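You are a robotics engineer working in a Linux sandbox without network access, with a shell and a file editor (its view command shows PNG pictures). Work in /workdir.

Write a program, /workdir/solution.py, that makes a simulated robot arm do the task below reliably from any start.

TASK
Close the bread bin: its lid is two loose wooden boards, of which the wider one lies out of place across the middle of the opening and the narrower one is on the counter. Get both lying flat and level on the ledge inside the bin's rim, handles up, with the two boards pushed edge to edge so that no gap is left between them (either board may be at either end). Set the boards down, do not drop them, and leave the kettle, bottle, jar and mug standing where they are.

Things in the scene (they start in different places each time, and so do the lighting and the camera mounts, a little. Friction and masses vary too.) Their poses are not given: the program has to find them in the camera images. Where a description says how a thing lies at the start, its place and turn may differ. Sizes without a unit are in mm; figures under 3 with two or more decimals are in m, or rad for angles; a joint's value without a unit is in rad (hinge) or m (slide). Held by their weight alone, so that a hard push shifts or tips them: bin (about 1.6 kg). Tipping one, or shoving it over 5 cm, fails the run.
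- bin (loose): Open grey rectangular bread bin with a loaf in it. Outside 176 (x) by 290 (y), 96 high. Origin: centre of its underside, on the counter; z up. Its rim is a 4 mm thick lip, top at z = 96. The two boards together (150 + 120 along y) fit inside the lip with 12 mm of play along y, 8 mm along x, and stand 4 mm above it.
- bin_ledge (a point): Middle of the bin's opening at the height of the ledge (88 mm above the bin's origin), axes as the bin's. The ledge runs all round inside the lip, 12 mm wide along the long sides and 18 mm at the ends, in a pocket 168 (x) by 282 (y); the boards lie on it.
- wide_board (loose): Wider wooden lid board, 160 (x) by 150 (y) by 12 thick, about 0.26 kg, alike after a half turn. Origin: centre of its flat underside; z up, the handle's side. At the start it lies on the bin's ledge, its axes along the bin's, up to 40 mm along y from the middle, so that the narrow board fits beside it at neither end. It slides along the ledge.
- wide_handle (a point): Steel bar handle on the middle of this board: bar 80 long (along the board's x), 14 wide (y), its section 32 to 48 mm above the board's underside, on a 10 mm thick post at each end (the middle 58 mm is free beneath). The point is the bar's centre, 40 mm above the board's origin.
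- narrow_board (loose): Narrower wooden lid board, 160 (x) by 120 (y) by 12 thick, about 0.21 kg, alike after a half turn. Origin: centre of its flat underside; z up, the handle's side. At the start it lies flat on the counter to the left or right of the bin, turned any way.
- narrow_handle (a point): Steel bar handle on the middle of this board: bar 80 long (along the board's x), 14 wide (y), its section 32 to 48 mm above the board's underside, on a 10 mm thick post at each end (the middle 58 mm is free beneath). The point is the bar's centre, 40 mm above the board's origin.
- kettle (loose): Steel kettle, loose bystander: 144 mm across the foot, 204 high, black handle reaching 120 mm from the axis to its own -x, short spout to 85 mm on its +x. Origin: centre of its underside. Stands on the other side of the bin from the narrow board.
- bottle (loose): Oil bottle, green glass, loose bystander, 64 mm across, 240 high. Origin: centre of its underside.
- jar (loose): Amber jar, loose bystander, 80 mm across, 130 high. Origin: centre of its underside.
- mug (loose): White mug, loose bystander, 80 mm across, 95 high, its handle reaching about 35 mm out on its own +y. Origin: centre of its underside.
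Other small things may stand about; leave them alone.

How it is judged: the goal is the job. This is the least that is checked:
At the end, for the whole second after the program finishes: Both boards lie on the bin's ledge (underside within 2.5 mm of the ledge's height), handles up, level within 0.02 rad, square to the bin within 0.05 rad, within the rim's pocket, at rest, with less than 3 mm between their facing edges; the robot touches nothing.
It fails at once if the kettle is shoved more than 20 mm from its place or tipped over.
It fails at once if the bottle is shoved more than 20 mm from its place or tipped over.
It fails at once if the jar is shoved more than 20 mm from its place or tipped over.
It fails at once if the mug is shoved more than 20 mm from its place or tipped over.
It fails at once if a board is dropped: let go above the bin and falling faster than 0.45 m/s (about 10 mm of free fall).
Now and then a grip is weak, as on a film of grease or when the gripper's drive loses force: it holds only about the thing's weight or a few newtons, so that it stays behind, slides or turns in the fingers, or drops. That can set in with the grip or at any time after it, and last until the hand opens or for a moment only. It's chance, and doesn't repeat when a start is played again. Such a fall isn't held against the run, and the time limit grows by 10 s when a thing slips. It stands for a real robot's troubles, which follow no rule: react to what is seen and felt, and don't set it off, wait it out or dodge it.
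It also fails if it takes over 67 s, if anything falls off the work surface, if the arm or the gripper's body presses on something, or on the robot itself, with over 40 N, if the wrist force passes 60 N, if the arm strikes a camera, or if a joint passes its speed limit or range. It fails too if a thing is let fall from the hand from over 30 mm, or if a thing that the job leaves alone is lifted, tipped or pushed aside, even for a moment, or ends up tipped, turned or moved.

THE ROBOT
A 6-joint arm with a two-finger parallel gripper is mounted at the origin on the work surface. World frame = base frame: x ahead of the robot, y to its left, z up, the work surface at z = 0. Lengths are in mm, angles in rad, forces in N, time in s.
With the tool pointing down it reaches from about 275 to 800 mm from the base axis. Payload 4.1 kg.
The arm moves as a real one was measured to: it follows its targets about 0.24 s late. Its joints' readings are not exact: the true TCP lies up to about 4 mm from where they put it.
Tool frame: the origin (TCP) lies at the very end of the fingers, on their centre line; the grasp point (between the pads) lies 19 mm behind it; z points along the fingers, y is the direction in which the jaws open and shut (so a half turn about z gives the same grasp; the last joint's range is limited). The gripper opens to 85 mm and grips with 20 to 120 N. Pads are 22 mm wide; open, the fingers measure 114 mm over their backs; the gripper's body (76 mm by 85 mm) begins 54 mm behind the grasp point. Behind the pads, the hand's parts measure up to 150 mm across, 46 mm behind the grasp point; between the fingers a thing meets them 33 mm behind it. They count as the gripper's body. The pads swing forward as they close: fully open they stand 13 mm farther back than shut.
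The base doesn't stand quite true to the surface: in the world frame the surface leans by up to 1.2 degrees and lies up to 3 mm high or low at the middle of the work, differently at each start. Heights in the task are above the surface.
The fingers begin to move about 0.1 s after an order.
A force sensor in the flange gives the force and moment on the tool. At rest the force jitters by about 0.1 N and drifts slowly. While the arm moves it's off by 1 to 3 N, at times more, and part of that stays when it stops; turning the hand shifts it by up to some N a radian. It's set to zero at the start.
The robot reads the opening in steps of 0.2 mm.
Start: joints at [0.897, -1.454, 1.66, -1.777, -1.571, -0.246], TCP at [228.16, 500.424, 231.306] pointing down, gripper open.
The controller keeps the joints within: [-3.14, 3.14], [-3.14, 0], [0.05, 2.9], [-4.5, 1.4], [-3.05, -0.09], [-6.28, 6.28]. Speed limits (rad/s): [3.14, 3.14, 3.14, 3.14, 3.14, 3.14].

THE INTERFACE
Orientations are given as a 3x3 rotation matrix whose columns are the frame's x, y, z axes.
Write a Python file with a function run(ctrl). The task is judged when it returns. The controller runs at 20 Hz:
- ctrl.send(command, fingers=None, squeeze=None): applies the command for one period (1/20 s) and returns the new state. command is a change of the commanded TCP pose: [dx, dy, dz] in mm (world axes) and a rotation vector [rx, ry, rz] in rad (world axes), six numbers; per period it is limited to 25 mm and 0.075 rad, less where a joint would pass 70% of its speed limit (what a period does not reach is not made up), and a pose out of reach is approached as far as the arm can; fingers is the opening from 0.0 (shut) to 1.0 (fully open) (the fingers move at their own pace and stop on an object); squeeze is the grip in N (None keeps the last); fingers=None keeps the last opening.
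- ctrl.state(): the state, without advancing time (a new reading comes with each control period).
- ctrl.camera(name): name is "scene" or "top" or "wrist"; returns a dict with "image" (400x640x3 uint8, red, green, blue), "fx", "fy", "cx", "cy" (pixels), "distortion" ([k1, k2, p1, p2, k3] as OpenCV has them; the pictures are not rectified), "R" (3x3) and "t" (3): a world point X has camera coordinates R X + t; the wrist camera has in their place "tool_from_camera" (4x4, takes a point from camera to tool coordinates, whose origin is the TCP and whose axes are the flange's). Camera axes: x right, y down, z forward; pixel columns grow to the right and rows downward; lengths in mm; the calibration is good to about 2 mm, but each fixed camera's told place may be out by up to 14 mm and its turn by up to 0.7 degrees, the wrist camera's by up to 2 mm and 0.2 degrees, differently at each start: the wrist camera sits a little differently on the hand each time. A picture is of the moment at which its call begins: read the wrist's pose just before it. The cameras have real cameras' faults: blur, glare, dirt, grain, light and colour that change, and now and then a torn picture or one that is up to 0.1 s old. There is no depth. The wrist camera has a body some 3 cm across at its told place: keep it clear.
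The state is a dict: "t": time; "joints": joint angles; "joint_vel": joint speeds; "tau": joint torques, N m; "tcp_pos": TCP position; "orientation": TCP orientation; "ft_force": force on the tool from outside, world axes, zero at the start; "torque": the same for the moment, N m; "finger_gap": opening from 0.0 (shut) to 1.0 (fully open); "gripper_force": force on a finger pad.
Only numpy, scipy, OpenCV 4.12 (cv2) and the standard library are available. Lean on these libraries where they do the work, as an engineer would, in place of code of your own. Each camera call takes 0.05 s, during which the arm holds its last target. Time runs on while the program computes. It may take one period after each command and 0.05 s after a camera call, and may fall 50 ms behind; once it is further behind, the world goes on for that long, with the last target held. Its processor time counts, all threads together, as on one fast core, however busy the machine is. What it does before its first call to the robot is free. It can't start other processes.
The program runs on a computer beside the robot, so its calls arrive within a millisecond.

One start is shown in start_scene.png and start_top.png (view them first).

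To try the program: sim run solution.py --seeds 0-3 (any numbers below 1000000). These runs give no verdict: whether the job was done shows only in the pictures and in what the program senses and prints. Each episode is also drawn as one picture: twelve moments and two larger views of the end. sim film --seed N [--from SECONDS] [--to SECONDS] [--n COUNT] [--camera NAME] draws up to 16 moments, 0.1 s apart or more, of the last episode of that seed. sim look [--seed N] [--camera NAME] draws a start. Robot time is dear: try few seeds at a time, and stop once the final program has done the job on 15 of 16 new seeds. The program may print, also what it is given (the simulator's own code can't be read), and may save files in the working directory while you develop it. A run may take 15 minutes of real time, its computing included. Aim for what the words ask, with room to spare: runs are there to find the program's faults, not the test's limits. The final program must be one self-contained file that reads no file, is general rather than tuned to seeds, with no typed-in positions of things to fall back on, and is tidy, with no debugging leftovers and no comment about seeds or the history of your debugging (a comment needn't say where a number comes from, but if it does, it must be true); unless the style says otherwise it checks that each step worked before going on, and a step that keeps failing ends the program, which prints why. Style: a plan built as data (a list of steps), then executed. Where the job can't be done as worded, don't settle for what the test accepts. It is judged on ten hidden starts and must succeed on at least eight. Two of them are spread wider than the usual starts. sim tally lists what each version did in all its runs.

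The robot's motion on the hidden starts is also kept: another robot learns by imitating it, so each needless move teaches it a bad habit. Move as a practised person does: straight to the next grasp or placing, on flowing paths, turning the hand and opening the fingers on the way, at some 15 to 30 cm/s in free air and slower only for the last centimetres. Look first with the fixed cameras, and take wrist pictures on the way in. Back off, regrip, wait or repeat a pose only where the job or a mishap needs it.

View /workdir/start_scene.png

View /workdir/start_top.png

```bash
cd /workdir; ls -la; sim --help; sim run --help; sim look --help; sim film --help; nproc; python -V
```

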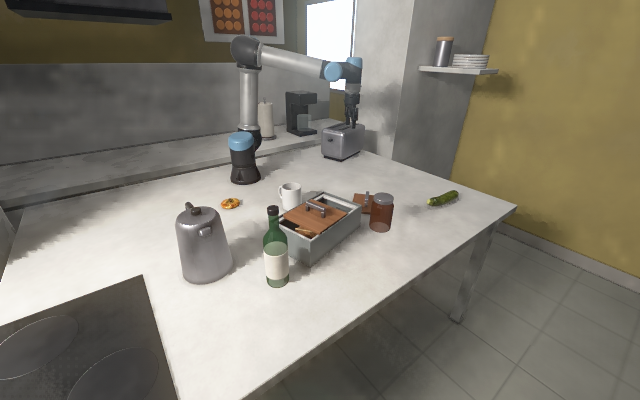

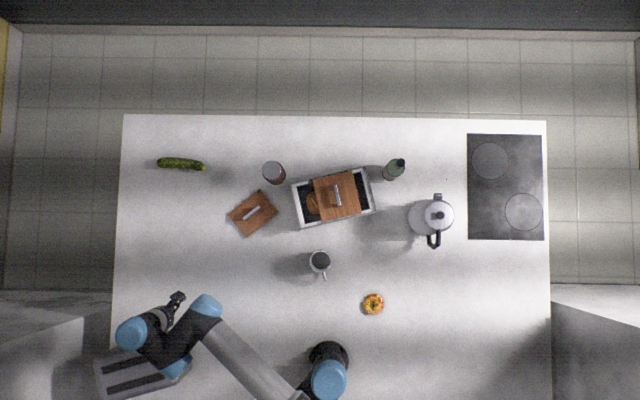

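```text
total 652
drwxr-xr-x  3 agent agent   4096 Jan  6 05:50 .
drwxr-xr-x 23 root  root    4096 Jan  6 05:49 ..
drwxr-xr-x  2 agent agent   4096 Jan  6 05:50 pics
-rw-r--r--  1 agent agent 268515 Jan  1  1970 start_scene.png
-rw-r--r--  1 agent agent 382336 Jan  1  1970 start_top.png
usage: sim [-h] {run,look,film,tally} ...

positional arguments:
  {run,look,film,tally}

options:
  -h, --help            show this help message and exit
usage: sim run [-h] [--seeds SEEDS] [--film] program

positional arguments:
  program

options:
  -h, --help     show this help message and exit
  --seeds SEEDS
  --film
usage: sim look [-h] [--seed SEED] [--camera CAMERA]

options:
  -h, --help       show this help message and exit
  --seed SEED
  --camera CAMERA
usage: sim film [-h] [--seed SEED] [--from START] [--to STOP] [--n N]
                [--camera CAMERA]

options:
  -h, --help       show this help message and exit
  --seed SEED
  --from START
  --to STOP
  --n N
  --camera CAMERA
4
Python 3.13.15
```

```bash
cd /workdir; mkdir -p d; cat > cap.py <<'E'
import numpy as np, cv2, pickle, os, time
def run(ctrl):
    s=ctrl.state()
    out={'s':s}
    for n in ['top','scene','wrist']:
        out[n]=ctrl.camera(n)
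    out['top2']=ctrl.camera('top')
    out['scene2']=ctrl.camera('scene')
    k=len([f for f in os.listdir('d') if f.startswith('c')])
    pickle.dump(out,open(f'd/c{k}.pk','wb'))
    if k==0:
        print(s)
        for n in ['top','scene','wrist']:
            print(n,{a:b for a,b in out[n].items() if a!='image'})
E
time sim run cap.py --seeds 0-0; ls d pics; sim tally
```

```text
seed 0: ran (1.55 s)
  peaks (forces smoothed over 0.04 s; joint_speed as a share of its limit): {'wrist_N': 0.01, 'joint_speed': 0.0}
  printed:
    {'t': 0.0, 'joints': array([ 0.896892, -1.4535  ,  1.660008, -1.777296, -1.5708  , -0.246108]), 'joint_vel': array([ 0.00145119, -0.00081922, -0.00333347, -0.00114236, -0.0025016 ,
            0.00016475]), 'tau': array([-5.83378272e-02, -2.81472471e+01, -2.26173741e+01, -2.50952510e+00,
           -2.05737330e-02,  9.04022014e-03]), 'tcp_pos': array([228.16159857, 500.4193345 , 231.30185795]), 'orientation': array([[ 4.14866728e-01,  9.09882189e-01, -2.32605591e-06],
           [ 9.09882189e-01, -4.14866728e-01, -8.79871655e-06],
           [-8.97079868e-06,  1.53385790e-06, -1.00000000e+00]]), 'ft_force': array([0., 0., 0.]), 'torque': array([-6.25361118e-05, -8.79903072e-04,  5.32262519e-04]), 'gripper_force': 0.0, 'finger_gap': 0.9998360655737705}
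    top {'fx': 390.7, 'fy': 390.15, 'cx': 324.14, 'cy': 202.49, 'distortion': array([-0.05513,  0.06234, -0.00062,  0.00087, -0.02063]), 'R': array([[-0.01304347, -0.99986164, -0.01032291],
           [-0.99705134,  0.01378618, -0.07548881],
           [ 0.07562068,  0.00930784, -0.99709321]]), 't': array([  23.35648993,  593.75257329, 1470.33339555])}
    scene {'fx': 276.8148148148148, 'fy': 276.8148148148148, 'cx': 319.5, 'cy': 199.5, 'distortion': array([ 0.001 , -0.0002,  0.    ,  0.    ,  0.    ]), 'R': array([[ 0.59583435,  0.80299109,  0.01366512],
           [ 0.40094588, -0.28268006, -0.87139795],
           [-0.69586193,  0.52468781, -0.49038646]]), 't': array([-364.68979964, -128.49889547, 1428.67054914])}
    wrist {'fx': 360.3333333333333, 'fy': 360.1666666666667, 'cx': 320.3333333333333, 'cy': 199.83333333333334, 'distortion': array([-0.028 ,  0.0185,  0.    ,  0.    ,  0.    ]), 'tool_from_camera': array([[ 4.88152579e-04, -9.52545080e-01, -3.04397162e-01,
             7.71253111e+01],
           [ 9.99999508e-01,  7.27856956e-04, -6.74001762e-04,
            -1.84756082e+01],
           [ 8.63574654e-04, -3.04396683e-01,  9.52544967e-01,
            -1.40807010e+02],
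           [ 0.00000000e+00,  0.00000000e+00,  0.00000000e+00,
             1.00000000e+00]])}
1 run
d:
c0.pk

pics:
version 1, cap.py: 1 runs, on seeds 0; peak wrist force 0 N, highest fall 0 mm, largest shift of a thing to be left alone 0 mm
The program as it stands hasn't run.

real	0m7.713s
user	0m0.044s
sys	0m0.005s
```

```bash
cd /workdir; sim run cap.py --seeds 1-11 | grep -v peaks; cat > v.py <<'E'
import pickle,cv2,numpy as np
for n in ['top','scene','wrist']:
    ims=[pickle.load(open(f'd/c{k}.pk','rb'))[n]['image'][...,::-1] for k in range(12)]
    cv2.imwrite(f'm_{n}.png',np.vstack([np.hstack(ims[i:i+3]) for i in range(0,12,3)]))
for k in range(12):
    d=pickle.load(open(f'd/c{k}.pk','rb'))
    print([np.round(-d[n]['R'].T@d[n]['t']) for n in ['top','scene']], d['s']['tcp_pos'].round())
E
python v.py; ls pics
```

View /workdir/m_top.png

View /workdir/m_scene.png

```text
seed 1: ran (1.55 s)
seed 2: ran (1.55 s)
seed 3: ran (1.55 s)
seed 4: ran (1.55 s)
seed 5: ran (1.55 s)
seed 6: ran (1.55 s)
seed 7: ran (1.55 s)
seed 8: ran (1.55 s)
seed 9: ran (1.55 s)
seed 10: ran (1.55 s)
seed 11: ran (1.55 s)
11 run
[array([4.810e+02, 1.000e+00, 1.511e+03]), array([1263., -493.,  594.])] [228. 500. 231.]
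[array([ 478.,   34., 1525.]), array([1278., -505.,  540.])] [228. 500. 231.]
[array([ 453.,   20., 1532.]), array([1270., -491.,  585.])] [228. 500. 231.]
[array([ 466.,   24., 1537.]), array([1277., -482.,  570.])] [228. 500. 231.]
[array([ 474.,   23., 1528.]), array([1285., -463.,  580.])] [228. 500. 231.]
[array([ 434.,   -6., 1509.]), array([1250., -506.,  552.])] [228. 500. 231.]
[array([ 468.,   15., 1512.]), array([1273., -503.,  569.])] [228. 500. 231.]
[array([ 500.,   36., 1526.]), array([1304., -482.,  548.])] [228. 500. 231.]
[array([ 513.,   12., 1525.]), array([1275., -488.,  579.])] [228. 500. 231.]
[array([ 493.,   44., 1532.]), array([1273., -471.,  559.])] [228. 500. 231.]
[array([ 448.,   31., 1533.]), array([1252., -464.,  582.])] [228. 500. 231.]
[array([ 516.,    3., 1538.]), array([1274., -479.,  567.])] [228. 500. 231.]
```

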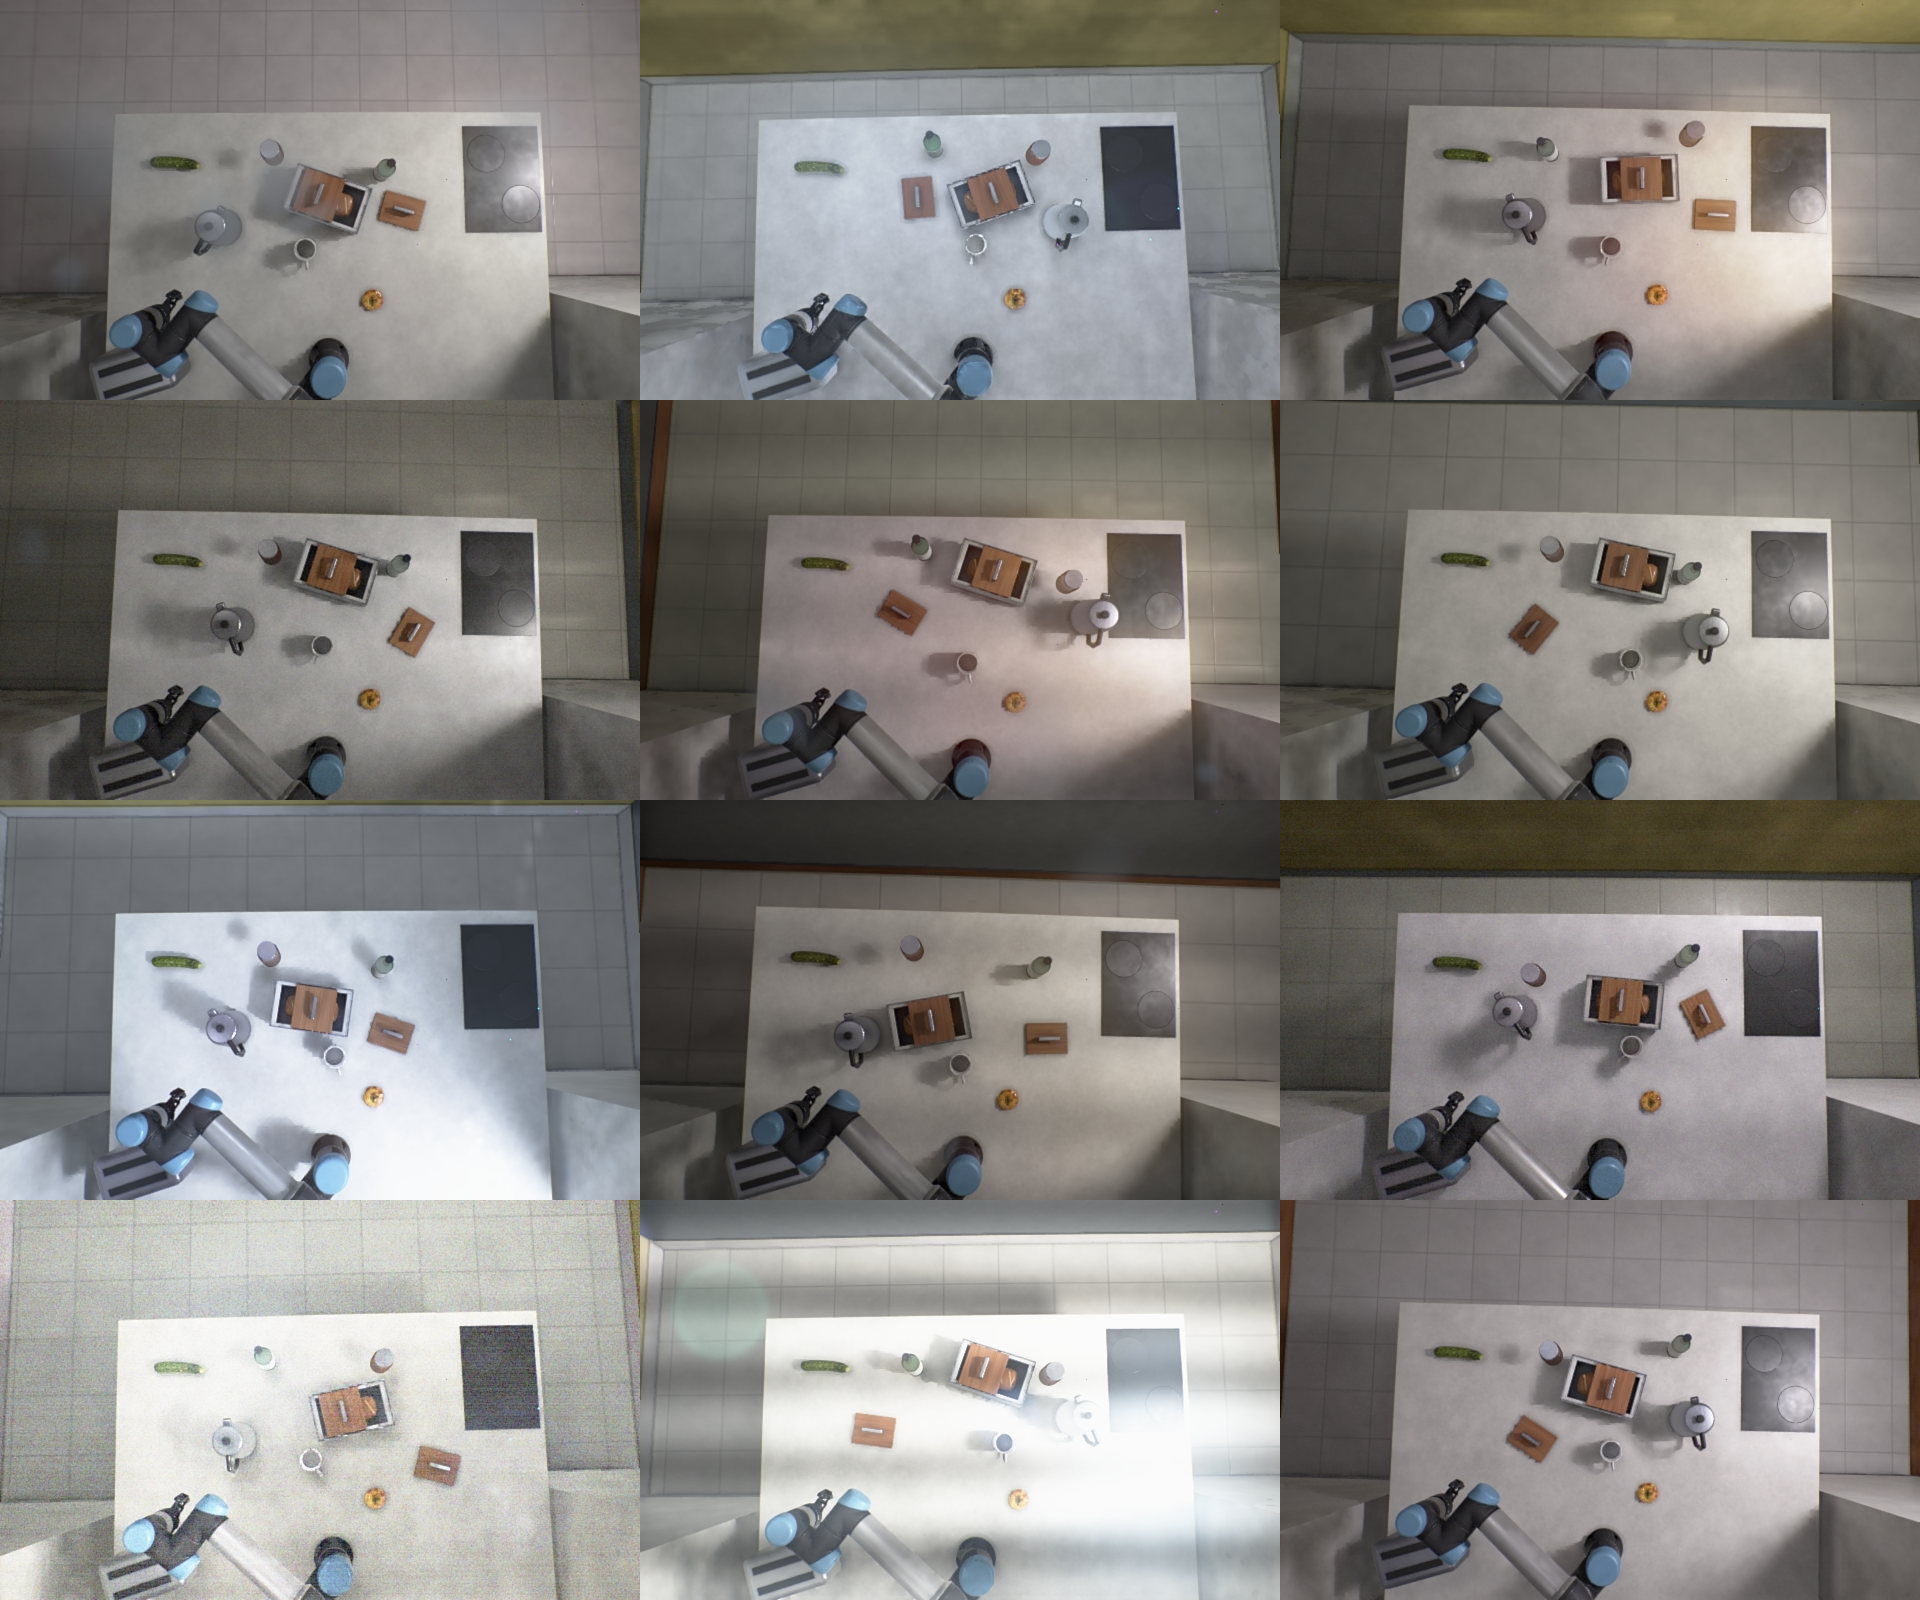

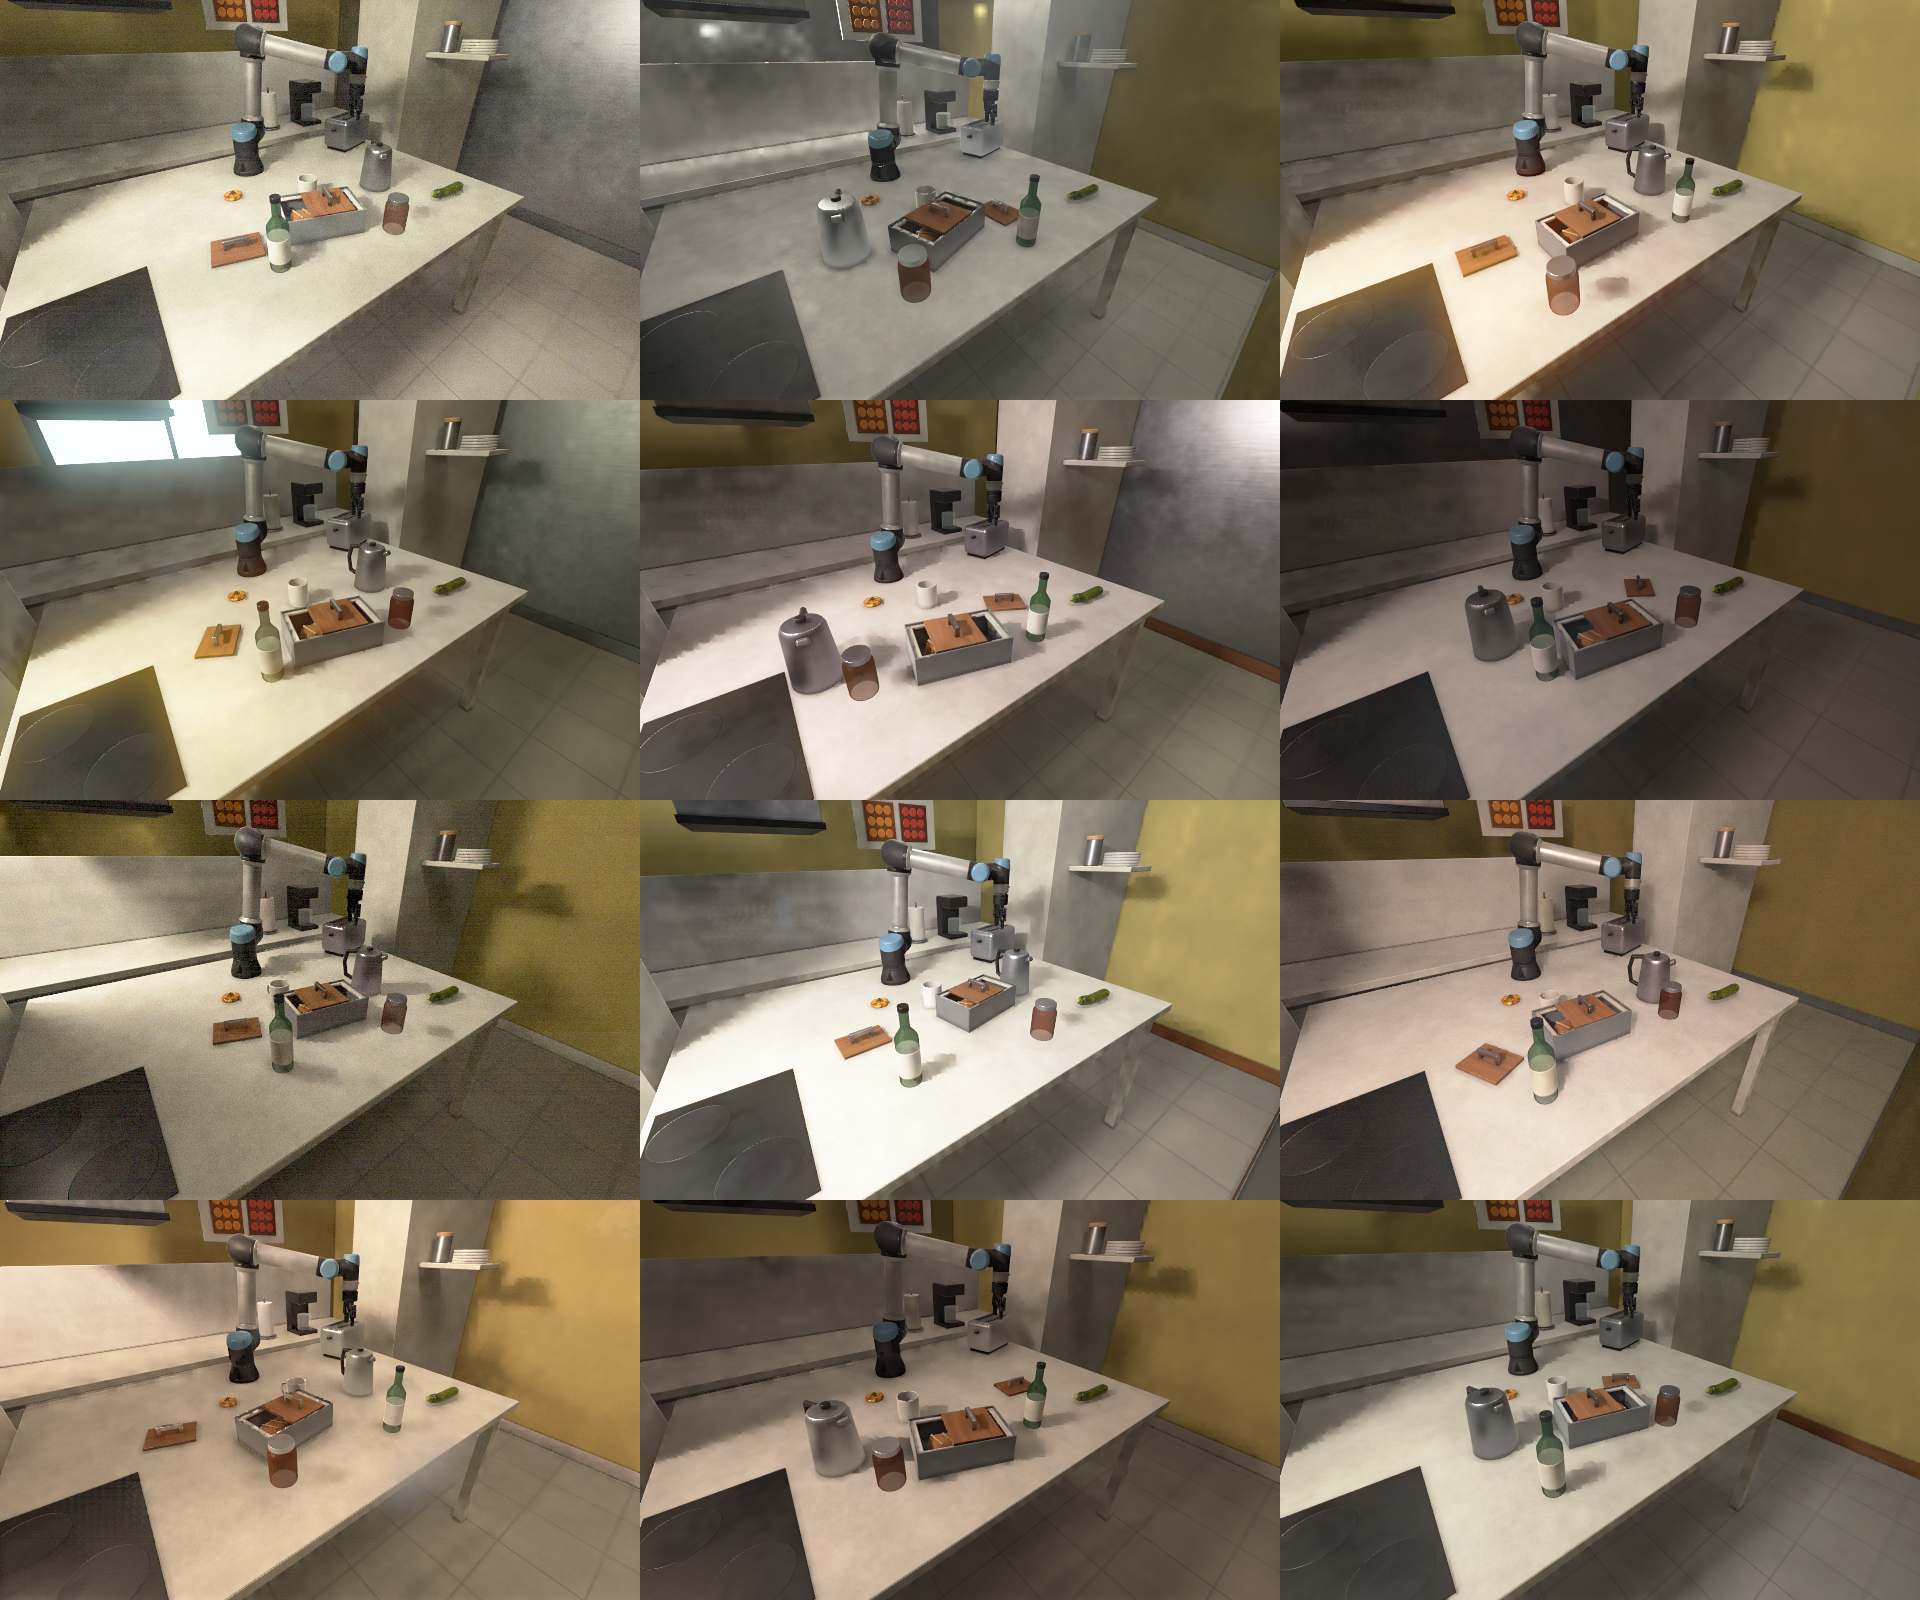

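```bash
cd /workdir; cat > v.py <<'E'
import pickle,cv2,numpy as np
ims=[cv2.resize(pickle.load(open(f'd/c{k}.pk','rb'))['top']['image'][120:290,190:490,::-1],None,fx=2.2,fy=2.2,interpolation=cv2.INTER_CUBIC) for k in range(12)]
cv2.imwrite(f'm_top.png',np.vstack([np.hstack(ims[i:i+3]) for i in range(0,12,3)]))
E
python v.py
```

View /workdir/m_top.png

View /workdir/m_wrist.png

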